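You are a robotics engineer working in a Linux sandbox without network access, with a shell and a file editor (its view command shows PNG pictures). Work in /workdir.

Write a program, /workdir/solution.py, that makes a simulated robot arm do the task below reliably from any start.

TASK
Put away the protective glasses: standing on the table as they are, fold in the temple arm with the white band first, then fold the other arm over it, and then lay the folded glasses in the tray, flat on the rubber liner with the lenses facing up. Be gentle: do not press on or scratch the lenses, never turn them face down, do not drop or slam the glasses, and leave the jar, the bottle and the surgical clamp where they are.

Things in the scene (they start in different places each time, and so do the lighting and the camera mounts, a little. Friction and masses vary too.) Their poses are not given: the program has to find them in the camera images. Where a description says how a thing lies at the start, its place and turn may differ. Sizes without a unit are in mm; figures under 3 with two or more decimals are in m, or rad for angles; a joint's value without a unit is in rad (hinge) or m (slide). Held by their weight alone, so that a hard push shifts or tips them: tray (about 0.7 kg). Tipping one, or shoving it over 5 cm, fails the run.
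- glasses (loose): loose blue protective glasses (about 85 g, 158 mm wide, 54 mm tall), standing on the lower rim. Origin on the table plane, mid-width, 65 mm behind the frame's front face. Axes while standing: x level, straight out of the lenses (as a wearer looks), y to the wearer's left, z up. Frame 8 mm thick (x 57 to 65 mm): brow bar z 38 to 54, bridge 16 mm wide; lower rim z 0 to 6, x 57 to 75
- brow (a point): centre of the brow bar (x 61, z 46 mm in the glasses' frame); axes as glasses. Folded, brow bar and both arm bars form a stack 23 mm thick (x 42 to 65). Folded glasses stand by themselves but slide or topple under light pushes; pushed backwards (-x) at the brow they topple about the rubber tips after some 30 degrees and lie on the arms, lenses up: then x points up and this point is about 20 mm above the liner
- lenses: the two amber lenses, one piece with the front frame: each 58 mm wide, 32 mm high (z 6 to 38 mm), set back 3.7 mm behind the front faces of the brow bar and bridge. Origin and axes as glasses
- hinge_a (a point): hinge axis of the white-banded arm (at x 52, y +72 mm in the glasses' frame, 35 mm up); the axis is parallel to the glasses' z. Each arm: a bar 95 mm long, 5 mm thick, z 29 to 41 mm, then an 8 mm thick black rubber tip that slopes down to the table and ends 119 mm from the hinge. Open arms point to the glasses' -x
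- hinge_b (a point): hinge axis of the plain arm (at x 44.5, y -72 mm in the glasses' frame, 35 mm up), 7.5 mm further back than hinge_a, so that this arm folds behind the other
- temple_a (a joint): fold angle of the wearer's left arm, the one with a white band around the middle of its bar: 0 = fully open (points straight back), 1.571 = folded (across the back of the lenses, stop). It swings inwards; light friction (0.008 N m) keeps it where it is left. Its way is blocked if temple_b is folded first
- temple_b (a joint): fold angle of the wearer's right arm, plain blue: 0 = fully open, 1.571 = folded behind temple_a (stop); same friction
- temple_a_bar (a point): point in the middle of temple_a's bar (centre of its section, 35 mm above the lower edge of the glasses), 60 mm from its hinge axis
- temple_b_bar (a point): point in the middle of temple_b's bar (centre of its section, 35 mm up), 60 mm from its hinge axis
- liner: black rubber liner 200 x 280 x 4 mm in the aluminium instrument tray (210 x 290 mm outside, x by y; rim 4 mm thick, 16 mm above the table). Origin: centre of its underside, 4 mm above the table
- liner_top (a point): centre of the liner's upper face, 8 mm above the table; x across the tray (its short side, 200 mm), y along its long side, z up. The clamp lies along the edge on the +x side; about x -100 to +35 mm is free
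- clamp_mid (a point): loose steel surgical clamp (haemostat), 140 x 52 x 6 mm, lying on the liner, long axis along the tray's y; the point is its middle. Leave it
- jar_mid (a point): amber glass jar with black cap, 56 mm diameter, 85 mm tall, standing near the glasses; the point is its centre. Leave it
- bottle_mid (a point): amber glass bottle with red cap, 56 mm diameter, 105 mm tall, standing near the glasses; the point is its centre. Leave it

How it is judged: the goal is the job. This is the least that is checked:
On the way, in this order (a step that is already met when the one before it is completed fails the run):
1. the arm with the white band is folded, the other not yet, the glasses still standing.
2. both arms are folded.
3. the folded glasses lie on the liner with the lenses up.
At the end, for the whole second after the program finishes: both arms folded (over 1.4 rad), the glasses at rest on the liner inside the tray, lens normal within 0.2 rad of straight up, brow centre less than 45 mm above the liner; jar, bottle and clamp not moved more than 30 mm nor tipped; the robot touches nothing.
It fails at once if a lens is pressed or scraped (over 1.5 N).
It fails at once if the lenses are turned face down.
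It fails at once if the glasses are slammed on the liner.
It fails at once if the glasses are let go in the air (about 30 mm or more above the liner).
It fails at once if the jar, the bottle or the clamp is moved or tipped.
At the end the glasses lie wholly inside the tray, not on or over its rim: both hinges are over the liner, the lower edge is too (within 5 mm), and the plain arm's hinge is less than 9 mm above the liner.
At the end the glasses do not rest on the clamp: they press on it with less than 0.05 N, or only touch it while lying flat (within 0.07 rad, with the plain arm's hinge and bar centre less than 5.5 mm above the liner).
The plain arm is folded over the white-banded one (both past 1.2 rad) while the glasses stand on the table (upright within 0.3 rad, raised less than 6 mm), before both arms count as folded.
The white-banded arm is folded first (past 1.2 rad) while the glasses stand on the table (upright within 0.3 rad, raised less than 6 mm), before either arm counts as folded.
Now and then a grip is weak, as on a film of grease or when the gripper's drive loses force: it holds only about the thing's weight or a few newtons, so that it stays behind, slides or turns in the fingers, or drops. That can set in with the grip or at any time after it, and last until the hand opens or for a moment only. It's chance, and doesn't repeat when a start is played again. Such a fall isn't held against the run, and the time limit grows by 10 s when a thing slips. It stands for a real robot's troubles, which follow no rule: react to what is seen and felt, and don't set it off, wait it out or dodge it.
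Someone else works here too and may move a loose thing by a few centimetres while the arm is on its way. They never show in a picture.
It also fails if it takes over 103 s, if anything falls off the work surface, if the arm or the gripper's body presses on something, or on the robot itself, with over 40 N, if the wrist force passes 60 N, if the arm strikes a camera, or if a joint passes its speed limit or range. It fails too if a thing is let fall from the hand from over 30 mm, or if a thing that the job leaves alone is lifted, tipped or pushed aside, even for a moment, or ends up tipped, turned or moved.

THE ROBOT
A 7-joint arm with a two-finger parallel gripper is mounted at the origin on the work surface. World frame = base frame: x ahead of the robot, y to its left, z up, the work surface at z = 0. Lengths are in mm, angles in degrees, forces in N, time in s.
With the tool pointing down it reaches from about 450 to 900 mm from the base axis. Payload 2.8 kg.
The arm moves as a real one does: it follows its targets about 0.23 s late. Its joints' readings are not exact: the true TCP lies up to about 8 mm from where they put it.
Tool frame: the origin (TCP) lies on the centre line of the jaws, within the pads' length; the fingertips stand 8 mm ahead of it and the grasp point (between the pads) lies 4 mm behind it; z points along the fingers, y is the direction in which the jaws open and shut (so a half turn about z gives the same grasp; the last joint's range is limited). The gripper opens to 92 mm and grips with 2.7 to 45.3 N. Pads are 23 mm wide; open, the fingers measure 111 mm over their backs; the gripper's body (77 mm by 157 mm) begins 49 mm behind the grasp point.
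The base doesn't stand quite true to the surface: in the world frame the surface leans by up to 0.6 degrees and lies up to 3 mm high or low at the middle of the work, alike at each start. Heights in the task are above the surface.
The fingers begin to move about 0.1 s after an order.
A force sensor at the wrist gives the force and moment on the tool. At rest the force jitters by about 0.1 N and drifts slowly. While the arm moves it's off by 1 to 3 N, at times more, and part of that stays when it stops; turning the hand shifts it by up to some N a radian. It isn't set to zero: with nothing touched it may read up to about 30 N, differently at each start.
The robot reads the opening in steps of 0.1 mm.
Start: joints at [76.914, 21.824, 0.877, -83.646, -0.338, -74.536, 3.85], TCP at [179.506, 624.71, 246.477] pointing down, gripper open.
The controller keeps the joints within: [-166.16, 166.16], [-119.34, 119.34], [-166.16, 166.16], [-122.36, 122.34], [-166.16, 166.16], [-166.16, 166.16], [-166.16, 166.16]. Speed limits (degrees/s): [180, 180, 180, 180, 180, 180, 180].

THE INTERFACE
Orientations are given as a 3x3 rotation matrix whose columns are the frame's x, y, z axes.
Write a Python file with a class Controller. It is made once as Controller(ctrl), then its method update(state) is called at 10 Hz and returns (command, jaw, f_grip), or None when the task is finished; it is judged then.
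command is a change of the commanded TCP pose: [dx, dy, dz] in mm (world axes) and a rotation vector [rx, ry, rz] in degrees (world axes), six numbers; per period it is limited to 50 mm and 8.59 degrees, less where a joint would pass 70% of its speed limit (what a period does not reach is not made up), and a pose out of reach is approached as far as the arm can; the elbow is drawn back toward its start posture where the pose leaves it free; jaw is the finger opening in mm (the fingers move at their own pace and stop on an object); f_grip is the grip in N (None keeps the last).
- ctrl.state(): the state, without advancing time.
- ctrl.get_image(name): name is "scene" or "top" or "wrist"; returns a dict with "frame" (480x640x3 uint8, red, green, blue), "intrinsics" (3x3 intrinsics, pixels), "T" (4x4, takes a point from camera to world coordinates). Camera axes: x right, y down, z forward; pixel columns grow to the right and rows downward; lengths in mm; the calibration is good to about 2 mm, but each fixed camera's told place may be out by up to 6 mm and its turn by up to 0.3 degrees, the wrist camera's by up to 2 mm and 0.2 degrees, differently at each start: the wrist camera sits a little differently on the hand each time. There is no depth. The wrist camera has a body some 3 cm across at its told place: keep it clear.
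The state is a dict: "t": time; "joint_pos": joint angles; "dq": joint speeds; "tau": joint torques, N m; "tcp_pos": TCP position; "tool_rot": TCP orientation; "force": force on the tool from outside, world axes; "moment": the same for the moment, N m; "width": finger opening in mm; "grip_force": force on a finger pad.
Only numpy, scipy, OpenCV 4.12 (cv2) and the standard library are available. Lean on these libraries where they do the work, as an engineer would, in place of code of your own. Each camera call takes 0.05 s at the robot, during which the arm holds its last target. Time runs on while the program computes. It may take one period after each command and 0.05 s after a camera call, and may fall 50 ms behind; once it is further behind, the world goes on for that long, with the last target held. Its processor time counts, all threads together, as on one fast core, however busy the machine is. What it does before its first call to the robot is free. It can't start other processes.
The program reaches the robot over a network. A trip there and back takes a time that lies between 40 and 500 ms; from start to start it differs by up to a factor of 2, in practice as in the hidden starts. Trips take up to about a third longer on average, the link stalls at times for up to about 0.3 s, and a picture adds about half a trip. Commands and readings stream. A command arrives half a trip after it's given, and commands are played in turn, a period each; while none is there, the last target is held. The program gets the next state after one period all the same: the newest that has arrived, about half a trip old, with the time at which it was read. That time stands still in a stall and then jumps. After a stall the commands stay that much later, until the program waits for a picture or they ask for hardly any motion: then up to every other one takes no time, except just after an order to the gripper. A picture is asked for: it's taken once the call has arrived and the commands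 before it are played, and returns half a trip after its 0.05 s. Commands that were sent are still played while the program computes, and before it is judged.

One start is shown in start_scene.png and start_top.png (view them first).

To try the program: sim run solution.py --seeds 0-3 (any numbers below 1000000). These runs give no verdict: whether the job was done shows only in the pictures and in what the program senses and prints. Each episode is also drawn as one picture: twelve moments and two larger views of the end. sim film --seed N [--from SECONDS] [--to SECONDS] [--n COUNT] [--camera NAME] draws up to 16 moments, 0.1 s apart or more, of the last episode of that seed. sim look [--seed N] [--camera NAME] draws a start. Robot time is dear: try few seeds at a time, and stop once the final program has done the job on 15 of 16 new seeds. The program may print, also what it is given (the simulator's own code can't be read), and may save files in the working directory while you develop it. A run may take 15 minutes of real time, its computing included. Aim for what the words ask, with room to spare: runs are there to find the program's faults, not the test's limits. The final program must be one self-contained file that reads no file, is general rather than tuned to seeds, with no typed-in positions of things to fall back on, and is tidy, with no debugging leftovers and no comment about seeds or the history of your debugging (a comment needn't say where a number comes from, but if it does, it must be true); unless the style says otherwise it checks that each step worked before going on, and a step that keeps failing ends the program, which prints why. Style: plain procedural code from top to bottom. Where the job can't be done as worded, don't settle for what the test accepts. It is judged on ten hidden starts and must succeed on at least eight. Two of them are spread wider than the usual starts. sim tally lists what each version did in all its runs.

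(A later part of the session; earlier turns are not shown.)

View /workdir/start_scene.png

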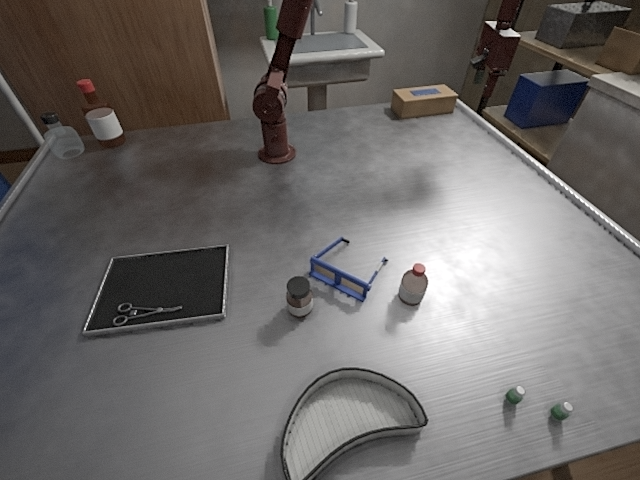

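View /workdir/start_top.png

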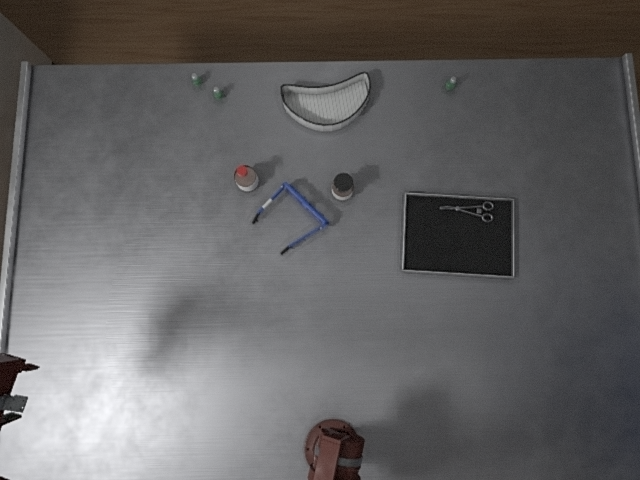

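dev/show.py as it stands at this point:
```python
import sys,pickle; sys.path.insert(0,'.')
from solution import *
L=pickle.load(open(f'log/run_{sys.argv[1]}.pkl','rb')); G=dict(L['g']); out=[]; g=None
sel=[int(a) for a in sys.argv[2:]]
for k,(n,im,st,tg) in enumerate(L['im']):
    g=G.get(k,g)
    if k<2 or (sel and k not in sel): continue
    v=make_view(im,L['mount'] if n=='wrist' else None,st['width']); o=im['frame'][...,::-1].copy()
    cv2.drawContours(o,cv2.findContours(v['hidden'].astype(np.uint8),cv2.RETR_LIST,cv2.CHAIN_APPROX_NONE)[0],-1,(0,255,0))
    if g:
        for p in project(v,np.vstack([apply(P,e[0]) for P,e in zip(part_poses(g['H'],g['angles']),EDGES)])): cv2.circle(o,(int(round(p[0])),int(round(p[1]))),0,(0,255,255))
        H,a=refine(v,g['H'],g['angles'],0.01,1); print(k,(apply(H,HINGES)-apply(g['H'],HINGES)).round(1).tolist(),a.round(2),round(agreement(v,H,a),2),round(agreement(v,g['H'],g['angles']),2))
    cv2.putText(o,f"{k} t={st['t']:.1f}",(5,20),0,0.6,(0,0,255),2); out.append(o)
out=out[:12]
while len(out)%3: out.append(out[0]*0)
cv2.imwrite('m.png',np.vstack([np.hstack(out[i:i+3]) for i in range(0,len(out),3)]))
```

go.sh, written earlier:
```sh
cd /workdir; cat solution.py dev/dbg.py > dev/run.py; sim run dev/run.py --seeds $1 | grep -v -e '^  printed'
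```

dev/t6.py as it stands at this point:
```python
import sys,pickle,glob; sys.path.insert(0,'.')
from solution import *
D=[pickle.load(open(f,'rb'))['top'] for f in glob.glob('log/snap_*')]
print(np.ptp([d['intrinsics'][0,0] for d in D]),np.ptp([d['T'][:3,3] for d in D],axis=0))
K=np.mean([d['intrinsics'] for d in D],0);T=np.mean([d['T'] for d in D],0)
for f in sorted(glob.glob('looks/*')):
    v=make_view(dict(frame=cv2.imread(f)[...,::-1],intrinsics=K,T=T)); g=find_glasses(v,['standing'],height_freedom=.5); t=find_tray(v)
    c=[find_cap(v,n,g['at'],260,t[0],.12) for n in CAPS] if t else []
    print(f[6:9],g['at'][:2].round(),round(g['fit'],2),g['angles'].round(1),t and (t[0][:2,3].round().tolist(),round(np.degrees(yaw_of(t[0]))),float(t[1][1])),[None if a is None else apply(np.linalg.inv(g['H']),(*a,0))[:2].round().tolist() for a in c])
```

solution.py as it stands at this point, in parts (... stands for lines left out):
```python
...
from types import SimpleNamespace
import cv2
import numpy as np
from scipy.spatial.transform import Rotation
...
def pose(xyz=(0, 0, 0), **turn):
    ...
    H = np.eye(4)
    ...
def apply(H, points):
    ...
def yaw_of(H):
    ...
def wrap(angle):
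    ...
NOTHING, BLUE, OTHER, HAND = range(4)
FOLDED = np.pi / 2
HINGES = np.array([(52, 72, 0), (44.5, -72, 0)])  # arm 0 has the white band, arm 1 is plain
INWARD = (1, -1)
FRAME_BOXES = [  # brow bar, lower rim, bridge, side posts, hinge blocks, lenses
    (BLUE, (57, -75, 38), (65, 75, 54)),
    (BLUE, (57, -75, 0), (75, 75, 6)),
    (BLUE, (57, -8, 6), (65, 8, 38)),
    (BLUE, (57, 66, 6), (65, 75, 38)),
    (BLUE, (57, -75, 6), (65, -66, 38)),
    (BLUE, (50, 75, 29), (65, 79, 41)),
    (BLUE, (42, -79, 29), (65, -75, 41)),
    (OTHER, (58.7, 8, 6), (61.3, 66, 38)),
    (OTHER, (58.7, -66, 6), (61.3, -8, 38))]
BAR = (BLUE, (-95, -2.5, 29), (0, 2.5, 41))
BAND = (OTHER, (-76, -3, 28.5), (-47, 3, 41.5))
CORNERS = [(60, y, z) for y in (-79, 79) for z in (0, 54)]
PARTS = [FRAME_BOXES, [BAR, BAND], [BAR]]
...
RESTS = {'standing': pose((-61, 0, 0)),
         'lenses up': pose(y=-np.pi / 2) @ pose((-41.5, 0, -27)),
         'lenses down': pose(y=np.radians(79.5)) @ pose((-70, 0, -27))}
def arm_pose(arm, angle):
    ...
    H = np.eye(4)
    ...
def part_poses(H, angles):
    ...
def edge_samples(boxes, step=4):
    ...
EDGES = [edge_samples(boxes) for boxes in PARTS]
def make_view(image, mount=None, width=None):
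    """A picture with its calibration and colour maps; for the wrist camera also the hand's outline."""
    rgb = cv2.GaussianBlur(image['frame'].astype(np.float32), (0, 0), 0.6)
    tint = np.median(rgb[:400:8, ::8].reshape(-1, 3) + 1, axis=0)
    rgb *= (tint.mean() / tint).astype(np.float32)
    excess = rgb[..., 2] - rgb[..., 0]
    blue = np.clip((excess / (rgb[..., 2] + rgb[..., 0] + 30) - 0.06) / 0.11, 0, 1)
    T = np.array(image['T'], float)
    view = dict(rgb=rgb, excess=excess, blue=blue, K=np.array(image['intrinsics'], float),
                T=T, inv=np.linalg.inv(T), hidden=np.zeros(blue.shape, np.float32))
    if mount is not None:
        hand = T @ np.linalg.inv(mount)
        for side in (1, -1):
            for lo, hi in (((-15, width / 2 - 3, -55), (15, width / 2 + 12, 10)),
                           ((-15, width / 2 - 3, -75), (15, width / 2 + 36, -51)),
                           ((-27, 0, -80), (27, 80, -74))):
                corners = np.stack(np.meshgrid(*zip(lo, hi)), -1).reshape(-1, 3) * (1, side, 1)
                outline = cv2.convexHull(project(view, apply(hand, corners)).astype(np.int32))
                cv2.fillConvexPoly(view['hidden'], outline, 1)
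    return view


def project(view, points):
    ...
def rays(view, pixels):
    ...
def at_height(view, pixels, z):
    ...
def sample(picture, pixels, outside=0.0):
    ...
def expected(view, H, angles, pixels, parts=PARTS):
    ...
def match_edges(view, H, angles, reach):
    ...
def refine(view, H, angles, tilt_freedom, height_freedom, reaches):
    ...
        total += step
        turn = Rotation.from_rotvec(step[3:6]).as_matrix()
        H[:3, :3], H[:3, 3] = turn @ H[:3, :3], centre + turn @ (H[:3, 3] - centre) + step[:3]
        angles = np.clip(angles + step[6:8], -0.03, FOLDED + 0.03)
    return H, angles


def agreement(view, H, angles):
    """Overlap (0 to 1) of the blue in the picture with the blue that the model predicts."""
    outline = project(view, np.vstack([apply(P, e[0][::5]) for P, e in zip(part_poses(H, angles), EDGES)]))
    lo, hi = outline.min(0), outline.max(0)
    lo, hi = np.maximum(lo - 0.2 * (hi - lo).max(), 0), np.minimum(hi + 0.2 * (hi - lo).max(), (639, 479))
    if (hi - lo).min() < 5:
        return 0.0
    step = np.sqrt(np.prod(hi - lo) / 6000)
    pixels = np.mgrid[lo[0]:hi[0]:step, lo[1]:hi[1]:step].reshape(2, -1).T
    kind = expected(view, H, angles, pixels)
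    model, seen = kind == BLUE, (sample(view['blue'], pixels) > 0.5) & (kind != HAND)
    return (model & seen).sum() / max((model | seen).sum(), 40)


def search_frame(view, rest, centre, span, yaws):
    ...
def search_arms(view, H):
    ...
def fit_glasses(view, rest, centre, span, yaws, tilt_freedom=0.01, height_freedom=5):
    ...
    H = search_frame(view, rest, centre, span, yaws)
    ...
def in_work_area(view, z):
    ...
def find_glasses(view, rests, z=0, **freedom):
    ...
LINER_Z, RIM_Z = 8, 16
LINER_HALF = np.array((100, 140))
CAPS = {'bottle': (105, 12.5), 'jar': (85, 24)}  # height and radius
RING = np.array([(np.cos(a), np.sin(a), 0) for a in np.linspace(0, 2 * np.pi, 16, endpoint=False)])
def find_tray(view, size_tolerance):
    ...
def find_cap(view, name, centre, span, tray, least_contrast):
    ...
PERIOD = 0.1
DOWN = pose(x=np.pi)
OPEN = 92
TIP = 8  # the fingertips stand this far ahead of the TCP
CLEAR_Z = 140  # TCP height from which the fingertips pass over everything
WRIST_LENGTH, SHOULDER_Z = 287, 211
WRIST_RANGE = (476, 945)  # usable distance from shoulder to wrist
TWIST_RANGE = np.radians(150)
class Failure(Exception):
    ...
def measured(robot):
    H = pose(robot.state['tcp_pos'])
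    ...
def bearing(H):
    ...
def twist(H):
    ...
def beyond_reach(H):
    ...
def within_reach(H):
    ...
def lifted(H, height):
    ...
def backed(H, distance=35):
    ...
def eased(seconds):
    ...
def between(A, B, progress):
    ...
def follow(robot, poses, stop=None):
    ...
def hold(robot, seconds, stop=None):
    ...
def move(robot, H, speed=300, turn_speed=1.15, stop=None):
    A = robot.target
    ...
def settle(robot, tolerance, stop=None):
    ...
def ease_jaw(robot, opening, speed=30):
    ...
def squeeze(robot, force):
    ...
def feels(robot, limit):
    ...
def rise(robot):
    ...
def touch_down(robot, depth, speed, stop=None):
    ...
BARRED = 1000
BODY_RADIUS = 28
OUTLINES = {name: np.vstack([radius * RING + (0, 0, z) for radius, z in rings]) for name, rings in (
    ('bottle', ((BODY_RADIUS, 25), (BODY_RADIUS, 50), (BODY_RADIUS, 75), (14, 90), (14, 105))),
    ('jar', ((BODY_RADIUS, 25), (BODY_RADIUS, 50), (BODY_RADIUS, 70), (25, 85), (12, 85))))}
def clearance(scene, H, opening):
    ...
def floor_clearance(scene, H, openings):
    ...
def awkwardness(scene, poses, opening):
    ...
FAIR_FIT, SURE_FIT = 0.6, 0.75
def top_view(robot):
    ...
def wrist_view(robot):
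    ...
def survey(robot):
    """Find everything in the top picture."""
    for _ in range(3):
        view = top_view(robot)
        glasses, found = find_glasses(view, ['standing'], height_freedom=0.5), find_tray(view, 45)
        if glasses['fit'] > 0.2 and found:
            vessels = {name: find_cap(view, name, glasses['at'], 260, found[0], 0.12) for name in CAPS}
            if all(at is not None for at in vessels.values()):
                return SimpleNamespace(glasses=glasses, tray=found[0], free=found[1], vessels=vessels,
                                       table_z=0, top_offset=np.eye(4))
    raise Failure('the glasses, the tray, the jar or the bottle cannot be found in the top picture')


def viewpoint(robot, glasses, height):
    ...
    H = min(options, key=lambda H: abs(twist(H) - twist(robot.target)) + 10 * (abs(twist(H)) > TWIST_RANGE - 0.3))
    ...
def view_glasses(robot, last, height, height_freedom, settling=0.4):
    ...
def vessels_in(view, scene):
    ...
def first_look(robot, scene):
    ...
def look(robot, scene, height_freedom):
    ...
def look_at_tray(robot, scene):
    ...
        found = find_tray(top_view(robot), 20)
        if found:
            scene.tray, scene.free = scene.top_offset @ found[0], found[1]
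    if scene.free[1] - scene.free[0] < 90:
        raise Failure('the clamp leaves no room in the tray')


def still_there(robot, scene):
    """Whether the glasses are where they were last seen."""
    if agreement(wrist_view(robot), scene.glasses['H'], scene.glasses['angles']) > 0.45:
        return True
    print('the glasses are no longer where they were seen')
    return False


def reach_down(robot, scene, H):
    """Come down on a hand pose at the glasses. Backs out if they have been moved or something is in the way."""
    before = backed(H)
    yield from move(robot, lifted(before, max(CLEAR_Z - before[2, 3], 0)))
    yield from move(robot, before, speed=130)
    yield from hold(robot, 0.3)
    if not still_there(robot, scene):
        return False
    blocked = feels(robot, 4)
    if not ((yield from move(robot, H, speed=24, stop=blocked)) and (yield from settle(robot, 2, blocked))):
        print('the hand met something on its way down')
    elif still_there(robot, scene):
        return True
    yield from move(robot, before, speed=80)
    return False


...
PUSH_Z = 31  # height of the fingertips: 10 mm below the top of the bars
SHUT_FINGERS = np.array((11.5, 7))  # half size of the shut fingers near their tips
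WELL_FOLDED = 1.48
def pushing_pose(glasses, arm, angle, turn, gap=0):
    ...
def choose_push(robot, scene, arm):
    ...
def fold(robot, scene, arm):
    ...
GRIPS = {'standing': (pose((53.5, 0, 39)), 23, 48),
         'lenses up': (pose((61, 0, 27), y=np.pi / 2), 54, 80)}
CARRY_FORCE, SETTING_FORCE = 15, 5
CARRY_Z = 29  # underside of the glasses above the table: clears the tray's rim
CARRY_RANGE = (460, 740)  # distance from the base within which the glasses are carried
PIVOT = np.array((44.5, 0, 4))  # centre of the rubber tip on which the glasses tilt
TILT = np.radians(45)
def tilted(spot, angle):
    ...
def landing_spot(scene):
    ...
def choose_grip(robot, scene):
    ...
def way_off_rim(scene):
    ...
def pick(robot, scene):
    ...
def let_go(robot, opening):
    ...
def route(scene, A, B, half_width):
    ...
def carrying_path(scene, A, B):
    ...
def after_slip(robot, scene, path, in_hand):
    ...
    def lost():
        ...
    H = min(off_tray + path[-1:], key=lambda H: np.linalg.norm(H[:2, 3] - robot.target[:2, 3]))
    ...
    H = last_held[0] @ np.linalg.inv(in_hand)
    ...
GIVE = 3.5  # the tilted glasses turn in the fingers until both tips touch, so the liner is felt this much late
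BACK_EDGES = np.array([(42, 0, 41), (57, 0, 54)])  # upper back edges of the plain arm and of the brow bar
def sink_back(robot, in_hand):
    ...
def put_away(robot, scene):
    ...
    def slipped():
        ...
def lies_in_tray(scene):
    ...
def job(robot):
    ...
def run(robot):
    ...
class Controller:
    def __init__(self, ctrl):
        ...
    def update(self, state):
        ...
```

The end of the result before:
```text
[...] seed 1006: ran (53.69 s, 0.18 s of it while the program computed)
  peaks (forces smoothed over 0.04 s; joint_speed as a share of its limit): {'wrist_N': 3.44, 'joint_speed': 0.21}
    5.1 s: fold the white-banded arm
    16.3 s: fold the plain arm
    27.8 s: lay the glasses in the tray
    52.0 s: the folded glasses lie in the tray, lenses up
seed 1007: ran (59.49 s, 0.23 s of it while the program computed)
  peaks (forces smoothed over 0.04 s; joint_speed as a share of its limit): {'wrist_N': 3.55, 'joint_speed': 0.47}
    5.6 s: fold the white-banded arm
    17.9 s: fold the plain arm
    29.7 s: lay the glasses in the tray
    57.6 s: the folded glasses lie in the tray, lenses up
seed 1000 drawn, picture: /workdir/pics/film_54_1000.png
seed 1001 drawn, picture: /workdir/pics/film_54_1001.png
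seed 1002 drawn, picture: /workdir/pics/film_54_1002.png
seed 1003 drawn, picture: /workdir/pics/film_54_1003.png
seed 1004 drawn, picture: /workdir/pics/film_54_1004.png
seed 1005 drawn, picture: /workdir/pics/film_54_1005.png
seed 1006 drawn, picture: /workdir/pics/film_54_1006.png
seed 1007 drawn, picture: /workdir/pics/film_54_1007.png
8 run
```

```bash
cd /workdir; bash dev/go.sh 1003 | tee /tmp/o; k=$(grep -o 'log [0-9a-f]*' /tmp/o | cut -c5-); echo $k; python3 dev/show.py $k 2 3 4 5 6 7 8 9 10 2>&1 | tail -12
```

```text
seed 1003: ran (36.99 s, 0.26 s of it while the program computed)
  peaks (forces smoothed over 0.04 s; joint_speed as a share of its limit): {'wrist_N': 1.09, 'joint_speed': 0.26}
       look t=4.4 standing [495.5  205.42  -2.25] moved [-2.34  3.63 -2.23] yaw 22 d0.5 [0.42 0.03] fit 0.86 up [0. 0. 1.] [ 21. 155.] [172.  32.]
    4.4 s: fold the white-banded arm
          there 0.66 tilt 10 gap [36. 28.]
          there 0.68 tilt 10 gap [27. 18.]
       look t=15.7 standing [497.42 205.43  -2.25] moved [1.92 0.01 0.  ] yaw 22 d-0.3 [1.57 0.03] fit 0.83 up [ 0.01 -0.01  1.  ] [ 19. 156.] [170.  33.]
    15.7 s: fold the plain arm
    the glasses are no longer where they were seen
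          there 0.35 tilt 10 gap [151. 145.]
       look t=20.8 standing [497.31 205.47  -2.25] moved [-0.11  0.05 -0.01] yaw 22 d0.0 [1.57 0.03] fit 0.87 up [ 0.01 -0.01  1.  ] [ 19. 155.] [165.  31.]
    20.8 s: fold the plain arm
    the glasses are no longer where they were seen
          there 0.30 tilt 10 gap [146. 140.]
       look t=25.6 standing [497.33 205.42  -2.25] moved [ 0.02 -0.05  0.  ] yaw 22 d-0.0 [1.57 0.03] fit 0.88 up [ 0.01 -0.01  1.  ] [ 19. 155.] [165.  31.]
    25.6 s: fold the plain arm
    the glasses are no longer where they were seen
          there 0.31 tilt 10 gap [146. 140.]
       look t=30.4 standing [497.29 205.54  -2.25] moved [-0.04  0.12 -0.  ] yaw 22 d-0.0 [1.57 0.03] fit 0.88 up [ 0.01 -0.    1.  ] [ 19. 155.] [167.  35.]
    30.4 s: fold the plain arm
    the glasses are no longer where they were seen
          there 0.31 tilt 10 gap [149. 143.]
       look t=35.1 standing [497.27 205.48  -2.26] moved [-0.01 -0.06 -0.01] yaw 22 d0.0 [1.57 0.03] fit 0.87 up [ 0.01 -0.01  1.  ] [ 19. 155.] [165.  31.]
    stopped: could not fold the plain arm
       log 031421 maxq [ 77.  26.  26. 118.  13.  75. 109.] cpu 0.22
seed 1003 drawn, picture: /workdir/pics/film_55_1003.png
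1 run
031421
Traceback (most recent call last):
  File "/workdir/dev/show.py", line 12, in <module>
    H,a=refine(v,g['H'],g['angles'],0.01,1); print(k,(apply(H,HINGES)-apply(g['H'],HINGES)).round(1).tolist(),a.round(2),round(agreement(v,H,a),2),round(agreement(v,g['H'],g['angles']),2))
        ~~~~~~^^^^^^^^^^^^^^^^^^^^^^^^^^^^^
TypeError: refine() missing 1 required positional argument: 'reaches'
```

```bash
cd /workdir; sed -i 's/0.01,1)/0.01,1,(14,10,7,5,3,3))/' dev/show.py; python3 dev/show.py 031421 2 3 4 5 6 8
```

View /workdir/m.png

```text
2 [[0.0, -0.0, -0.0], [-0.0, -0.0, 0.0]] [0.41 0.03] 0.87 0.86
3 [[-0.7, -0.5, -0.5], [-1.4, -0.7, -0.7]] [0.42 0.03] 0.75 0.66
4 [[-0.5, -0.1, -1.2], [-1.6, -0.5, -1.2]] [0.43 0.03] 0.79 0.68
5 [[0.0, -0.0, -0.1], [0.0, -0.0, 0.1]] [1.57 0.03] 0.83 0.83
6 [[-9.2, -3.2, 0.0], [0.5, 0.6, -0.0]] [1.57 0.11] 0.35 0.35
8 [[5.9, 3.2, 0.0], [6.1, 3.3, 0.0]] [1.57 0.03] 0.29 0.3
```

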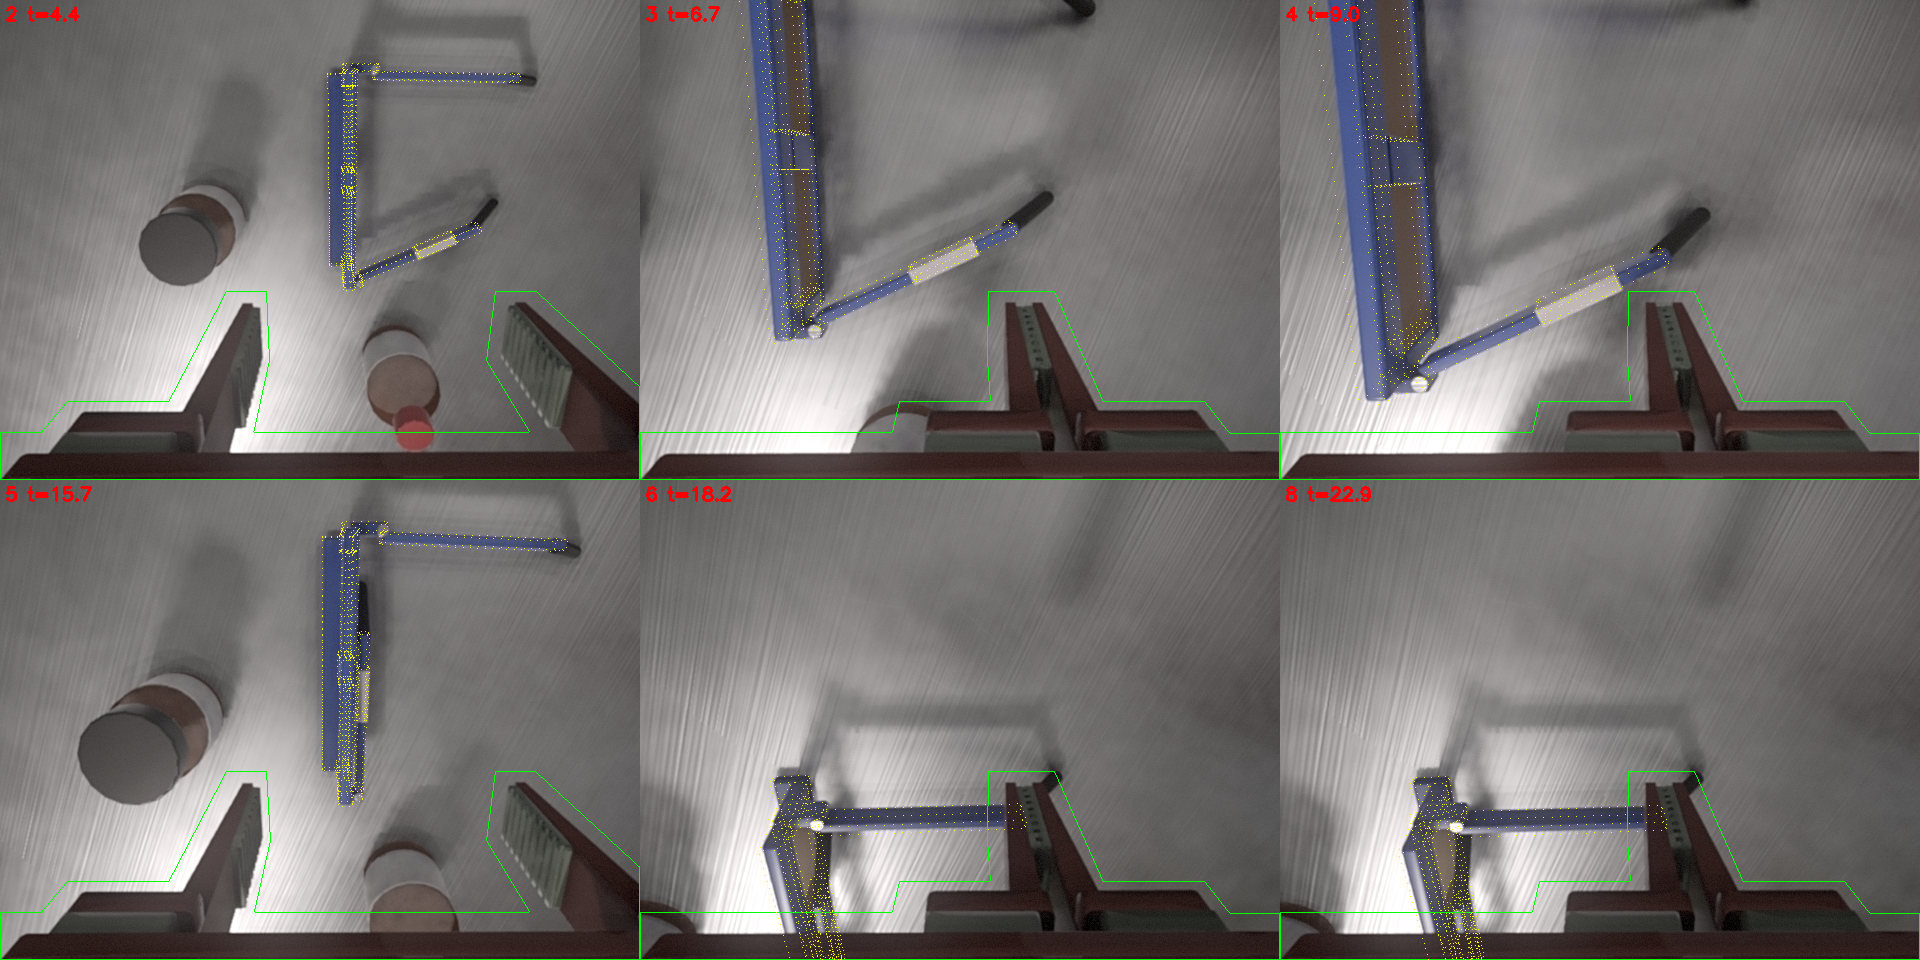

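```bash
cd /workdir; cat > dev/t8.py <<'E'
import sys,pickle,glob; sys.path.insert(0,'.')
from solution import *
np.set_printoptions(precision=2,suppress=True,linewidth=170)
px=np.mgrid[2:640:4,2:480:4].reshape(2,-1).T; R=[];names=[]
TH=(.05,.065,.08,.095,.115)
for f in sorted(glob.glob('log/run_*')):
  L=pickle.load(open(f,'rb')); G=dict(L['g']); g=None
  for k,(n,im,st,tg) in enumerate(L['im']):
    g=G.get(k,g)
    if g is None or n!='wrist': continue
    v=make_view(im,L['mount'],st['width']); r=v['excess']/(v['rgb'][...,0]+v['rgb'][...,2]+30); r=r[px[:,1],px[:,0]]
    kind=expected(v,g['H'],g['angles'],px); m=kind==BLUE
    if not m.any(): continue
    row=[k in G]
    for t in TH:
        s=(r>t)&(kind!=HAND); row+=[(m&s).sum()/max(s.sum(),1),(m&s).sum()/m.sum()]
    R.append(row); names.append((f[8:14],k))
R=np.array(R)
for isg in (1,0):
  X=R[(R[:,0]==isg)&(R[:,-2]>.45)]; print('hover' if isg else 'close',len(X))
  for q in (0,2,10,50): print(q,np.percentile(X[:,1:],q,axis=0))
for r,n in zip(R,names):
  if r[-2]<.7 or r[-1]<.6: print(n,r)
E
python3 dev/t8.py
```

```text
hover 94
0 [0.68 0.9  0.74 0.87 0.78 0.84 0.8  0.81 0.84 0.76]
2 [0.81 0.92 0.85 0.9  0.88 0.88 0.9  0.83 0.92 0.78]
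10 [0.84 0.95 0.88 0.93 0.9  0.9  0.93 0.87 0.95 0.81]
50 [0.9  0.98 0.93 0.97 0.95 0.96 0.96 0.94 0.98 0.91]
close 140
0 [0.68 0.73 0.72 0.66 0.77 0.55 0.83 0.45 0.87 0.34]
2 [0.73 0.76 0.8  0.67 0.84 0.6  0.86 0.48 0.9  0.35]
10 [0.81 0.82 0.86 0.8  0.9  0.77 0.91 0.74 0.93 0.7 ]
50 [0.92 0.89 0.93 0.87 0.95 0.85 0.96 0.83 0.97 0.8 ]
('031421', 6) [0.   1.   0.73 1.   0.67 0.99 0.61 1.   0.49 1.   0.35]
('031421', 8) [0.   0.98 0.75 0.99 0.66 0.99 0.55 1.   0.46 1.   0.34]
('031421', 10) [0.   0.98 0.75 0.99 0.66 1.   0.55 1.   0.45 1.   0.34]
('031421', 12) [0.   0.99 0.76 0.99 0.67 1.   0.56 1.   0.46 1.   0.34]
('72353c', 11) [0. 0. 0. 0. 0. 0. 0. 0. 0. 0. 0.]
```

```bash
cd /workdir; python3 - <<'E'
s=open('solution.py').read()
def rep(a,b):
    global s
    assert s.count(a)==1,a
    s=s.replace(a,b)
rep("- 0.06) / 0.11","- 0.04) / 0.09")
rep('''def agreement(view, H, angles):
    """Overlap (0 to 1) of the blue in the picture with the blue that the model predicts."""''','''def blue_counts(view, H, angles):
    """Of a grid of pixels round the glasses, how many are blue in the picture, in the model, and in both."""''')
rep("        return 0.0\n","        return 0, 0, 0\n")
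rep("    return (model & seen).sum() / max((model | seen).sum(), 40)\n",'''    return seen.sum(), model.sum(), (seen & model).sum()


def agreement(view, H, angles):
    """Overlap (0 to 1) of the blue in the picture with the blue that the model predicts."""
    seen, model, both = blue_counts(view, H, angles)
    return both / max(seen + model - both, 40)
''')
i=s.index("def still_there("); j=s.index("def reach_down(")
s=s[:i]+'''def still_there(robot, scene):
    """Whether the glasses are where they were last seen. Glare may wash out much of their blue, but adds none."""
    H, angles = scene.glasses['H'], scene.glasses['angles']
    seen, model, both = blue_counts(wrist_view(robot), H, angles)
    if both > 0.6 * seen and both > 0.25 * model:
        return True
    landmarks = np.array([apply(P, (-80, 0, 35)) for P in part_poses(H, angles)])
    if np.abs(landmarks - scene.doubted).max() < 3:  # doubted before, and then found in the same place from above
        return True
    print('the glasses do not seem to be where they were seen')
    scene.doubted = landmarks
    return False


'''+s[j:]
rep("top_offset=np.eye(4))","top_offset=np.eye(4), doubted=np.inf)")
open('solution.py','w').write(s)
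E
cat > dev/t9.py <<'E'
import sys,pickle,glob; sys.path.insert(0,'.')
from solution import *
np.set_printoptions(precision=2,suppress=True,linewidth=170)
rng=np.random.default_rng(0); P=[];Q={8:[],15:[],30:[]};F=[]
for f in sorted(glob.glob('log/run_*')):
  L=pickle.load(open(f,'rb')); G=dict(L['g']); g=None
  for k,(n,im,st,tg) in enumerate(L['im']):
    g=G.get(k,g)
    if g is None or n!='wrist': continue
    v=make_view(im,L['mount'],st['width'])
    if k in G:
        h=fit_glasses(v,g['rest'],g['at']+np.r_[rng.uniform(-30,30,2),0],48,g['yaw']+rng.uniform(-.2,.2)+np.radians(np.arange(-21,22,3)),.01 if g['rest']=='standing' else .1)
        F.append(np.r_[np.abs(h['at']-g['at']),np.abs(h['angles']-g['angles']),h['fit']]); continue
    s,m,b=blue_counts(v,g['H'],g['angles'])
    if b<.3*s or s==0: continue
    P.append((b/s,b/m))
    for d in Q:
        a=rng.uniform(0,6.3); s,m,b=blue_counts(v,pose((d*np.cos(a),d*np.sin(a),0))@g['H'],g['angles']); Q[d].append(b>.6*s and b>.25*m)
print(len(P),np.min(P,0),{d:np.mean(q).round(2) for d,q in Q.items()}); print(np.percentile(F,[0,50,95,100],axis=0))
D=[pickle.load(open(f,'rb'))['top'] for f in glob.glob('log/snap_*')]
K=np.mean([d['intrinsics'] for d in D],0);T=np.mean([d['T'] for d in D],0); fits=[]
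for k,im in [(f[6:9],dict(frame=cv2.imread(f)[...,::-1],intrinsics=K,T=T)) for f in sorted(glob.glob('looks/*'))]+list(enumerate(D)):
    v=make_view(im); g=find_glasses(v,['standing'],height_freedom=.5); t=find_tray(v,45); fits.append(g['fit'])
    for n in CAPS:
        a=apply(np.linalg.inv(g['H']),(*find_cap(v,n,g['at'],260,t[0],.12),0))[:2].round()
        if not (155<a[0]<183 or 148<a[1]<171) or g['angles'].max()>.7: print(k,n,a,g['angles'])
print(np.sort(fits)[:6])
E
OMP_NUM_THREADS=1 python3 dev/t9.py; sim run solution.py --seeds 1003
```

```text
140 [0.79 0.51] {8: np.float64(0.56), 15: np.float64(0.13), 30: np.float64(0.07)}
[[0.   0.01 0.   0.   0.   0.79]
 [0.13 0.13 0.49 0.   0.   0.91]
 [0.5  0.44 1.77 0.02 0.01 0.93]
 [2.54 4.44 4.16 0.12 0.1  0.95]]
207 bottle [ -8. 159.] [1.6  0.15]
207 jar [174. -36.] [1.6  0.15]
219 bottle [ 18. 160.] [1.6  0.26]
219 jar [164. -47.] [1.6  0.26]
[0.56 0.56 0.61 0.61 0.62 0.62]
seed 1003: ran (56.3 s, 0.22 s of it while the program computed)
  peaks (forces smoothed over 0.04 s; joint_speed as a share of its limit): {'wrist_N': 3.3, 'joint_speed': 0.42}
  printed:
    4.4 s: fold the white-banded arm
    15.7 s: fold the plain arm
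    28.1 s: lay the glasses in the tray
    54.8 s: the folded glasses lie in the tray, lenses up
seed 1003 drawn, picture: /workdir/pics/film_56_1003.png
1 run
```

```bash
cd /workdir; sed -i 's/both > 0.6 \* seen/both > 0.68 * seen/' solution.py; md5sum solution.py; sim run solution.py --seeds 2000-2007 | grep -v -e '^  printed' -e drawn
```

```text
afef4a72348f3fb8015e94397d78146b  solution.py
seed 2000: ran (55.2 s, 0.16 s of it while the program computed)
  peaks (forces smoothed over 0.04 s; joint_speed as a share of its limit): {'wrist_N': 2.23, 'joint_speed': 0.22}
    4.9 s: fold the white-banded arm
    17.2 s: fold the plain arm
    28.8 s: lay the glasses in the tray
    53.8 s: the folded glasses lie in the tray, lenses up
seed 2001: ran (54.71 s, 0.17 s of it while the program computed)
  peaks (forces smoothed over 0.04 s; joint_speed as a share of its limit): {'wrist_N': 3.59, 'joint_speed': 0.23}
    5.4 s: fold the white-banded arm
    16.7 s: fold the plain arm
    28.8 s: lay the glasses in the tray
    53.0 s: the folded glasses lie in the tray, lenses up
seed 2002: ran (54.99 s, 0.21 s of it while the program computed)
  peaks (forces smoothed over 0.04 s; joint_speed as a share of its limit): {'wrist_N': 4.2, 'joint_speed': 0.37}
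    5.5 s: fold the white-banded arm
    16.8 s: fold the plain arm
    28.3 s: lay the glasses in the tray
    53.5 s: the folded glasses lie in the tray, lenses up
seed 2003: ran (53.83 s, 0.19 s of it while the program computed)
  peaks (forces smoothed over 0.04 s; joint_speed as a share of its limit): {'wrist_N': 3.51, 'joint_speed': 0.29}
    5.2 s: fold the white-banded arm
    16.7 s: fold the plain arm
    28.4 s: lay the glasses in the tray
    52.4 s: the folded glasses lie in the tray, lenses up
seed 2004: ran (54.53 s, 0.17 s of it while the program computed)
  peaks (forces smoothed over 0.04 s; joint_speed as a share of its limit): {'wrist_N': 2.46, 'joint_speed': 0.19}
    5.2 s: fold the white-banded arm
    17.0 s: fold the plain arm
    29.1 s: lay the glasses in the tray
    53.1 s: the folded glasses lie in the tray, lenses up
seed 2005: ran (54.87 s, 0.17 s of it while the program computed)
  peaks (forces smoothed over 0.04 s; joint_speed as a share of its limit): {'wrist_N': 2.97, 'joint_speed': 0.34}
    4.0 s: fold the white-banded arm
    15.7 s: fold the plain arm
    28.0 s: lay the glasses in the tray
    53.2 s: the folded glasses lie in the tray, lenses up
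seed 2006: ran (54.63 s, 0.13 s of it while the program computed)
  peaks (forces smoothed over 0.04 s; joint_speed as a share of its limit): {'wrist_N': 2.8, 'joint_speed': 0.31}
    3.6 s: fold the white-banded arm
    15.2 s: fold the plain arm
    26.5 s: lay the glasses in the tray
    53.2 s: the folded glasses lie in the tray, lenses up
seed 2007: ran (56.86 s, 0.21 s of it while the program computed)
  peaks (forces smoothed over 0.04 s; joint_speed as a share of its limit): {'wrist_N': 1.3, 'joint_speed': 0.39}
    5.6 s: fold the white-banded arm
    17.4 s: fold the plain arm
    29.3 s: lay the glasses in the tray
    55.4 s: the folded glasses lie in the tray, lenses up
8 run
```

```bash
cd /workdir; sim run solution.py --seeds 2008-2015 | grep -v -e '^  printed' -e drawn; python3 - <<'E'
import glob,cv2,numpy as np
fs=sorted(glob.glob('pics/film_*_20[01][0-9].png'),key=lambda f:f[-8:]); print(len(fs))
o=[cv2.resize(cv2.imread(f)[675:],None,fx=.53,fy=.53,interpolation=cv2.INTER_AREA) for f in fs]
o+= [o[0]*0]*2
cv2.imwrite('m.png',np.vstack([np.hstack(o[i:i+3]) for i in range(0,18,3)]))
E
```

View /workdir/m.png

```text
seed 2008: ran (57.42 s, 0.23 s of it while the program computed)
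  peaks (forces smoothed over 0.04 s; joint_speed as a share of its limit): {'wrist_N': 2.71, 'joint_speed': 0.21}
    5.5 s: fold the white-banded arm
    17.8 s: fold the plain arm
    30.2 s: lay the glasses in the tray
    56.0 s: the folded glasses lie in the tray, lenses up
seed 2009: ran (55.23 s, 0.21 s of it while the program computed)
  peaks (forces smoothed over 0.04 s; joint_speed as a share of its limit): {'wrist_N': 3.79, 'joint_speed': 0.2}
    3.3 s: fold the white-banded arm
    15.2 s: fold the plain arm
    26.5 s: lay the glasses in the tray
    53.6 s: the folded glasses lie in the tray, lenses up
seed 2010: ran (60.65 s, 0.19 s of it while the program computed)
  peaks (forces smoothed over 0.04 s; joint_speed as a share of its limit): {'wrist_N': 3.4, 'joint_speed': 0.17}
    4.1 s: fold the white-banded arm
    16.2 s: fold the plain arm
    27.9 s: lay the glasses in the tray
    59.2 s: the folded glasses lie in the tray, lenses up
seed 2011: ran (56.62 s, 0.24 s of it while the program computed)
  peaks (forces smoothed over 0.04 s; joint_speed as a share of its limit): {'wrist_N': 4.1, 'joint_speed': 0.38}
    5.3 s: fold the white-banded arm
    17.9 s: fold the plain arm
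    29.5 s: lay the glasses in the tray
    55.2 s: the folded glasses lie in the tray, lenses up
seed 2012: ran (54.3 s, 0.22 s of it while the program computed)
  peaks (forces smoothed over 0.04 s; joint_speed as a share of its limit): {'wrist_N': 2.99, 'joint_speed': 0.41}
    4.0 s: fold the white-banded arm
    15.6 s: fold the plain arm
    27.2 s: lay the glasses in the tray
    52.7 s: the folded glasses lie in the tray, lenses up
seed 2013: ran (55.31 s, 0.14 s of it while the program computed)
  peaks (forces smoothed over 0.04 s; joint_speed as a share of its limit): {'wrist_N': 2.92, 'joint_speed': 0.21}
    5.3 s: fold the white-banded arm
    17.2 s: fold the plain arm
    29.0 s: lay the glasses in the tray
    53.9 s: the folded glasses lie in the tray, lenses up
seed 2014: ran (55.02 s, 0.16 s of it while the program computed)
  peaks (forces smoothed over 0.04 s; joint_speed as a share of its limit): {'wrist_N': 4.37, 'joint_speed': 0.21}
    4.1 s: fold the white-banded arm
    15.7 s: fold the plain arm
    27.8 s: lay the glasses in the tray
    53.6 s: the folded glasses lie in the tray, lenses up
seed 2015: ran (56.08 s, 0.17 s of it while the program computed)
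  peaks (forces smoothed over 0.04 s; joint_speed as a share of its limit): {'wrist_N': 2.26, 'joint_speed': 0.22}
    5.5 s: fold the white-banded arm
    16.5 s: fold the plain arm
    28.3 s: lay the glasses in the tray
    54.7 s: the folded glasses lie in the tray, lenses up
8 run
16
```

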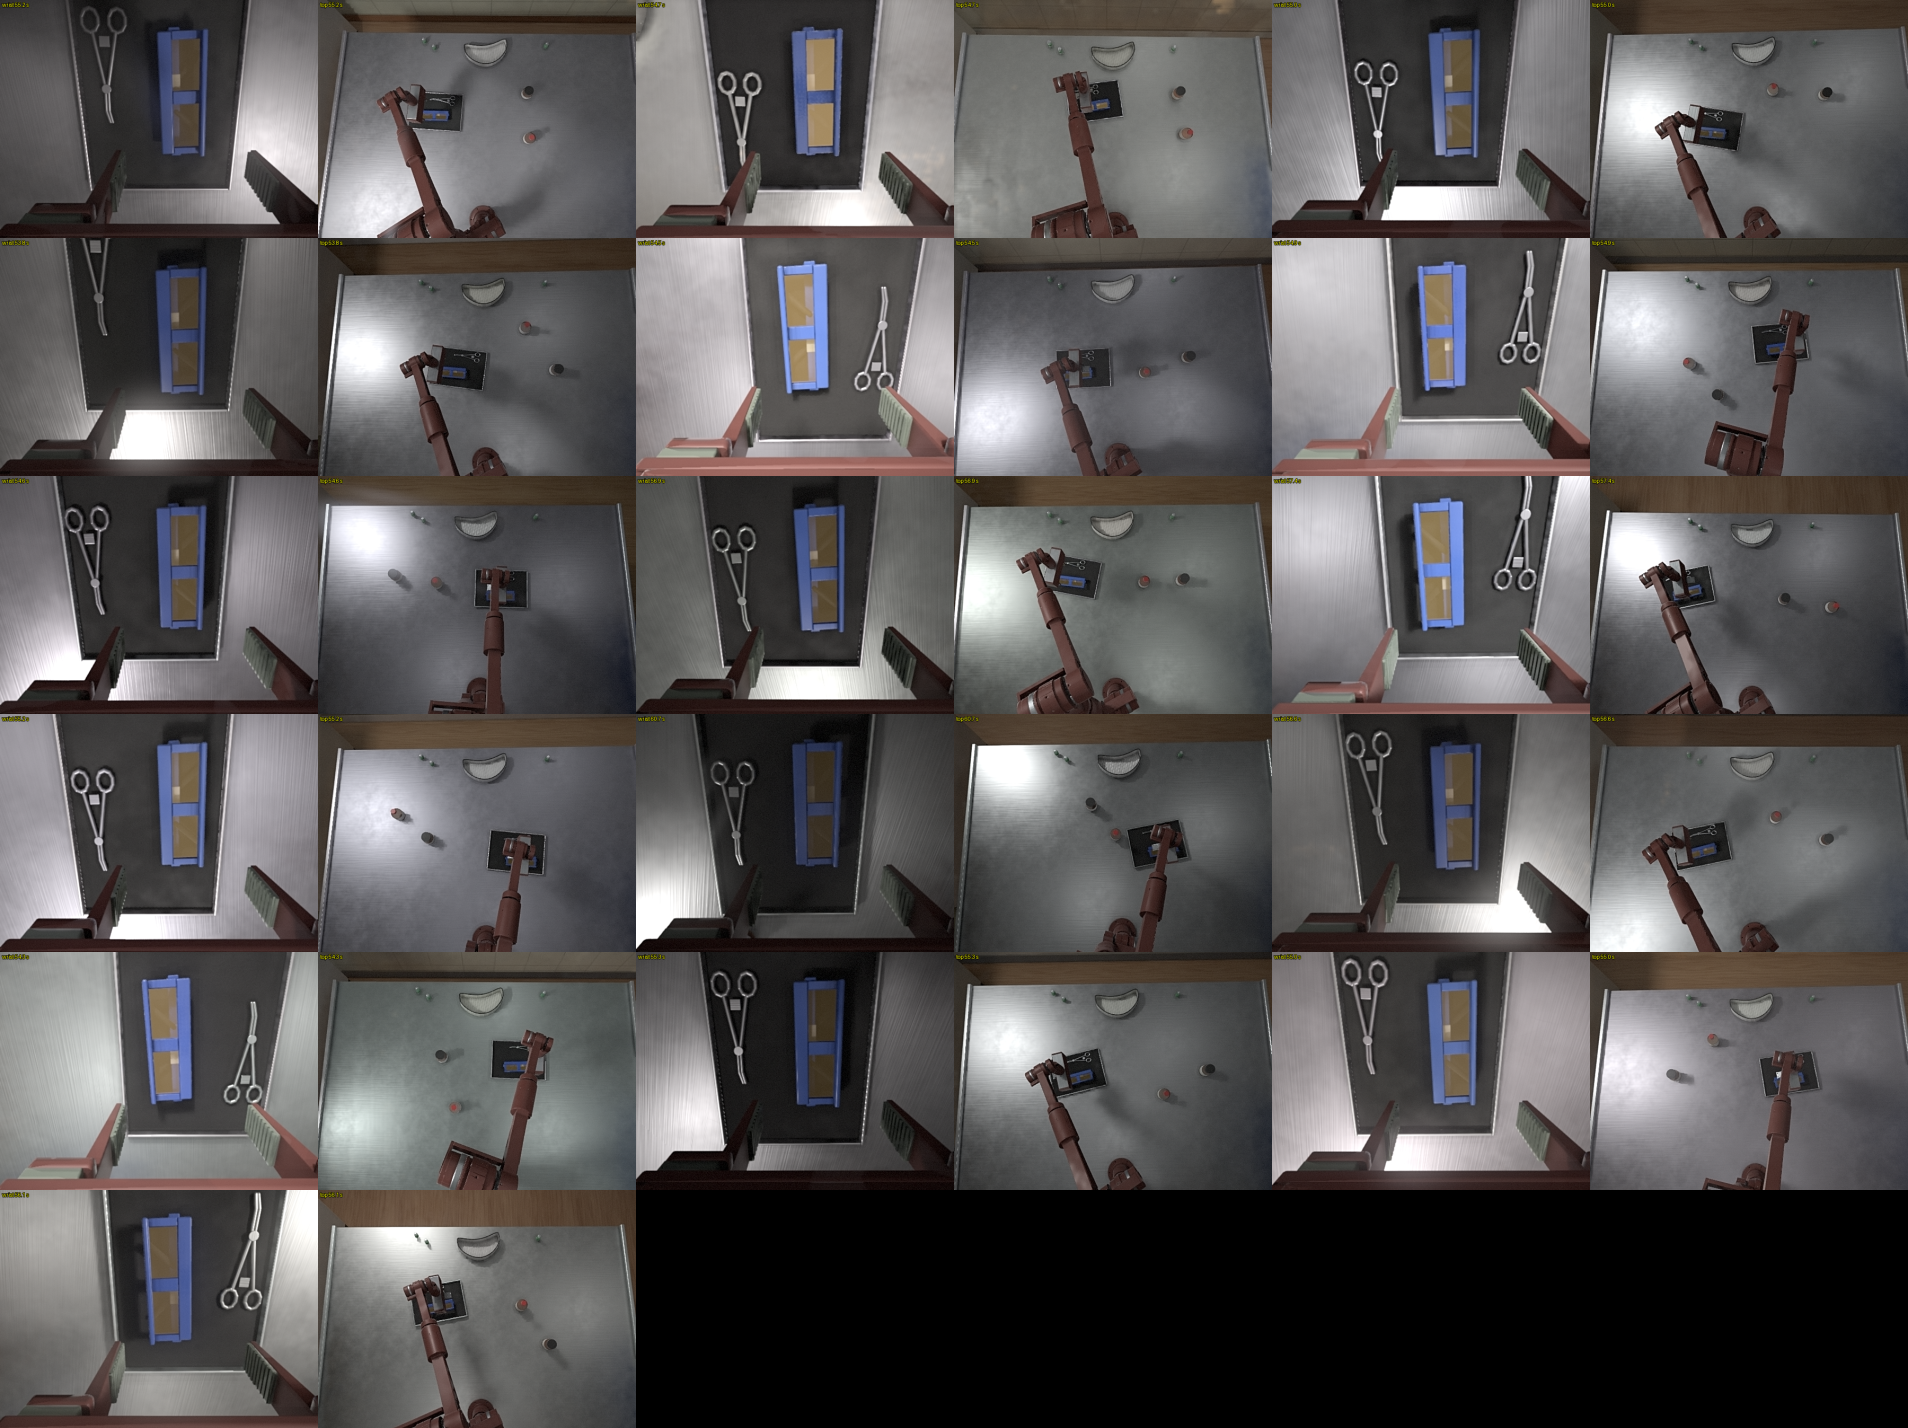

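```bash
cd /workdir; a=$(sim film --seed 2010 --from 0 --to 60 --n 16 --camera top | sed 's/picture: //'); b=$(sim film --seed 2007 --from 48.2 --to 53.4 --n 16 --camera wrist | sed 's/picture: //'); python3 -c "
import cv2,numpy as np; cv2.imwrite('m.png',np.vstack([cv2.imread('$a'),cv2.imread('$b')]))"; sim tally | tail -8; md5sum solution.py; grep -n -i -e seed -e pickle -e 'open(' -e debug solution.py; awk 'length>120' solution.py
```

View /workdir/m.png

```text
version 13, dev/run.py: 1 runs, on seeds 19; peak wrist force 7 N, highest fall 18 mm, largest shift of a thing to be left alone 0 mm
version 14, dev/run.py: 1 runs, on seeds 15; peak wrist force 21 N, highest fall 8 mm, largest shift of a thing to be left alone 20 mm
version 15, dev/run.py: 1 runs, on seeds 15; peak wrist force 3 N, highest fall 7 mm, largest shift of a thing to be left alone 0 mm
version 16, dev/run.py: 1 runs, on seeds 0; peak wrist force 4 N, highest fall 0 mm, largest shift of a thing to be left alone 0 mm
version 17, solution.py: 8 runs, on seeds 1000-1007; peak wrist force 4 N, highest fall 0 mm, largest shift of a thing to be left alone 0 mm
version 18, dev/run.py: 1 runs, on seeds 1003; peak wrist force 1 N, highest fall 0 mm, largest shift of a thing to be left alone 0 mm
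version 19, solution.py: 1 runs, on seeds 1003; peak wrist force 3 N, highest fall 0 mm, largest shift of a thing to be left alone 0 mm
version 20, solution.py as it stands: 16 runs, on seeds 2000-2015; peak wrist force 4 N, highest fall 0 mm, largest shift of a thing to be left alone 0 mm
afef4a72348f3fb8015e94397d78146b  solution.py
```

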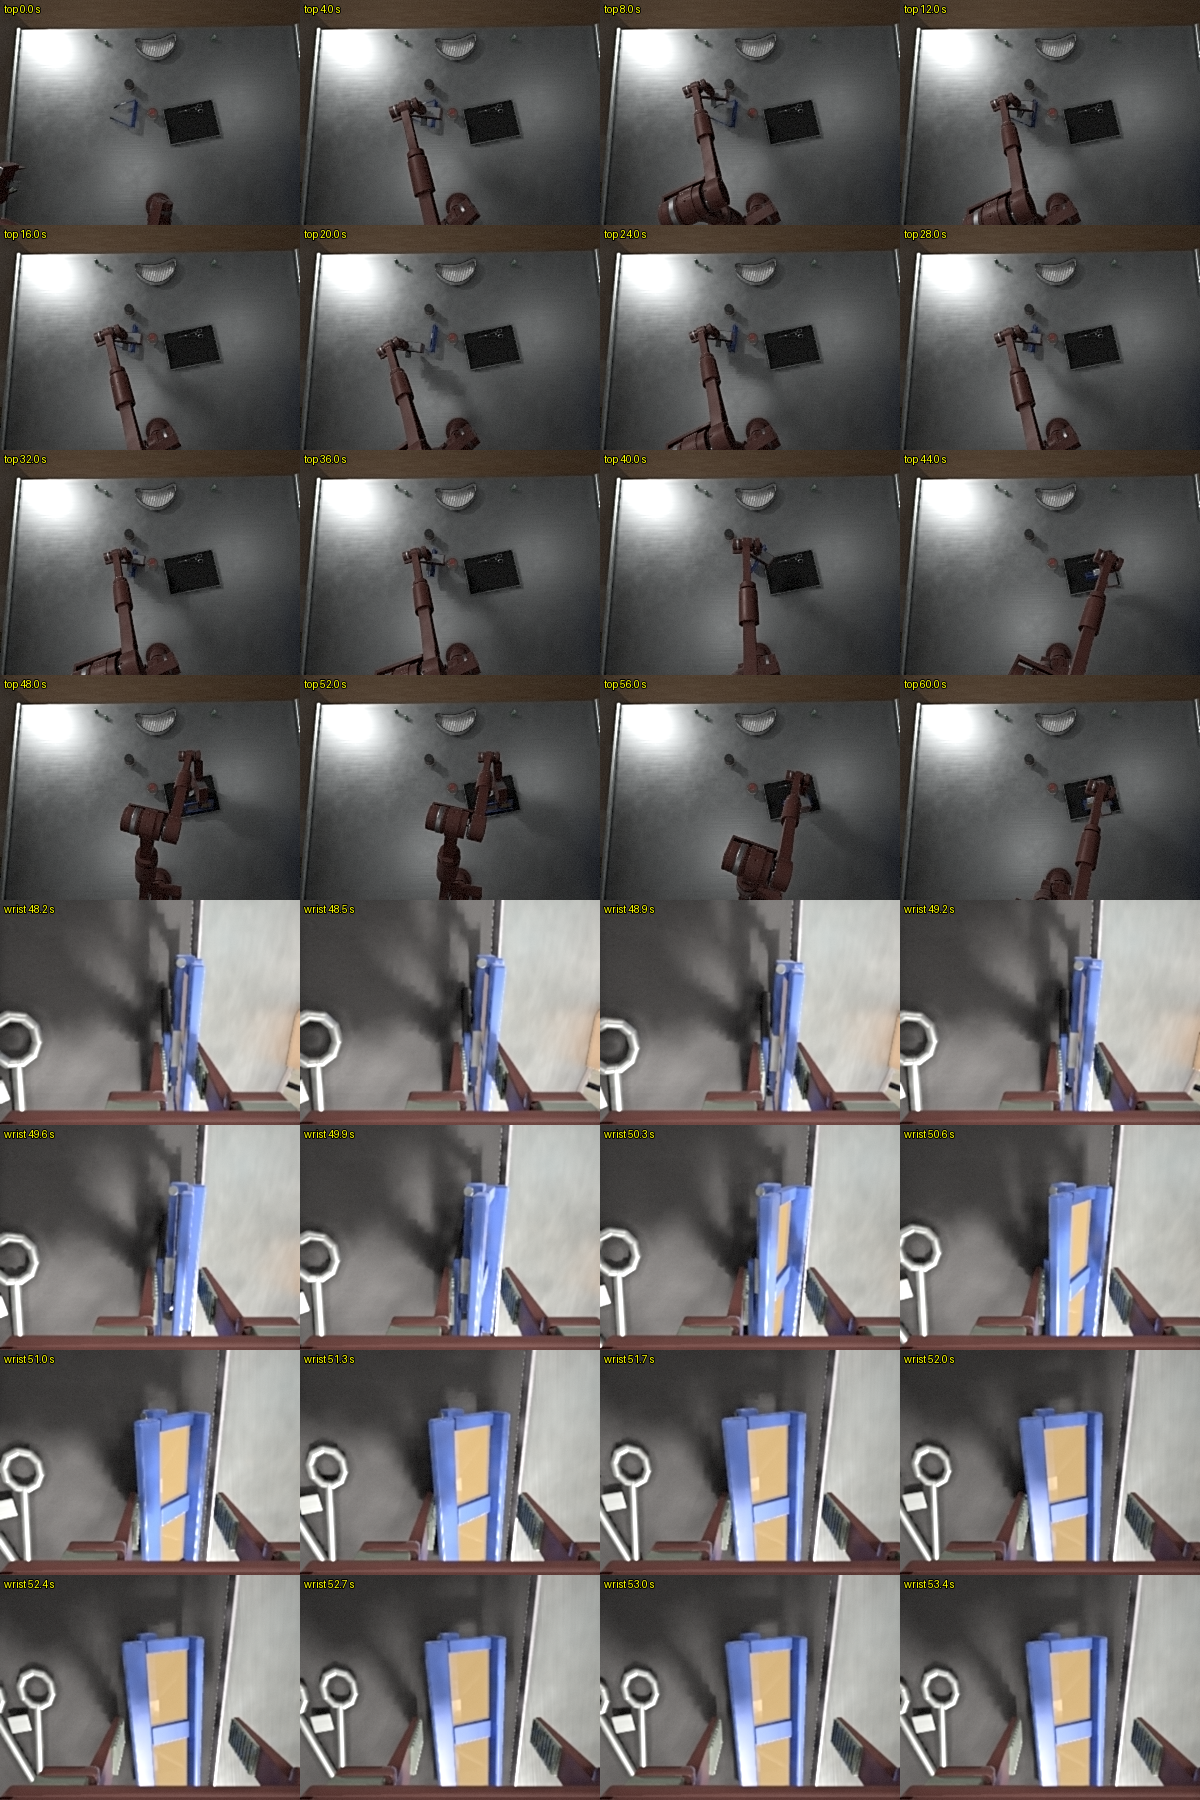

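```bash
cd /workdir; sim tally
```

```text
versions 1-8: 37 runs
version 9, dev/run.py: 1 runs, on seeds 15; peak wrist force 49 N, highest fall 7 mm, largest shift of a thing to be left alone 0 mm
version 10, dev/run.py: 1 runs, on seeds 16; peak wrist force 6 N, highest fall 1 mm, largest shift of a thing to be left alone 0 mm
version 11, dev/run.py: 1 runs, on seeds 17; peak wrist force 4 N, highest fall 0 mm, largest shift of a thing to be left alone 0 mm
version 12, dev/run.py: 2 runs, on seeds 15,18; peak wrist force 8 N, highest fall 76 mm, largest shift of a thing to be left alone 0 mm
version 13, dev/run.py: 1 runs, on seeds 19; peak wrist force 7 N, highest fall 18 mm, largest shift of a thing to be left alone 0 mm
version 14, dev/run.py: 1 runs, on seeds 15; peak wrist force 21 N, highest fall 8 mm, largest shift of a thing to be left alone 20 mm
version 15, dev/run.py: 1 runs, on seeds 15; peak wrist force 3 N, highest fall 7 mm, largest shift of a thing to be left alone 0 mm
version 16, dev/run.py: 1 runs, on seeds 0; peak wrist force 4 N, highest fall 0 mm, largest shift of a thing to be left alone 0 mm
version 17, solution.py: 8 runs, on seeds 1000-1007; peak wrist force 4 N, highest fall 0 mm, largest shift of a thing to be left alone 0 mm
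version 18, dev/run.py: 1 runs, on seeds 1003; peak wrist force 1 N, highest fall 0 mm, largest shift of a thing to be left alone 0 mm
version 19, solution.py: 1 runs, on seeds 1003; peak wrist force 3 N, highest fall 0 mm, largest shift of a thing to be left alone 0 mm
version 20, solution.py as it stands: 16 runs, on seeds 2000-2015; peak wrist force 4 N, highest fall 0 mm, largest shift of a thing to be left alone 0 mm
```

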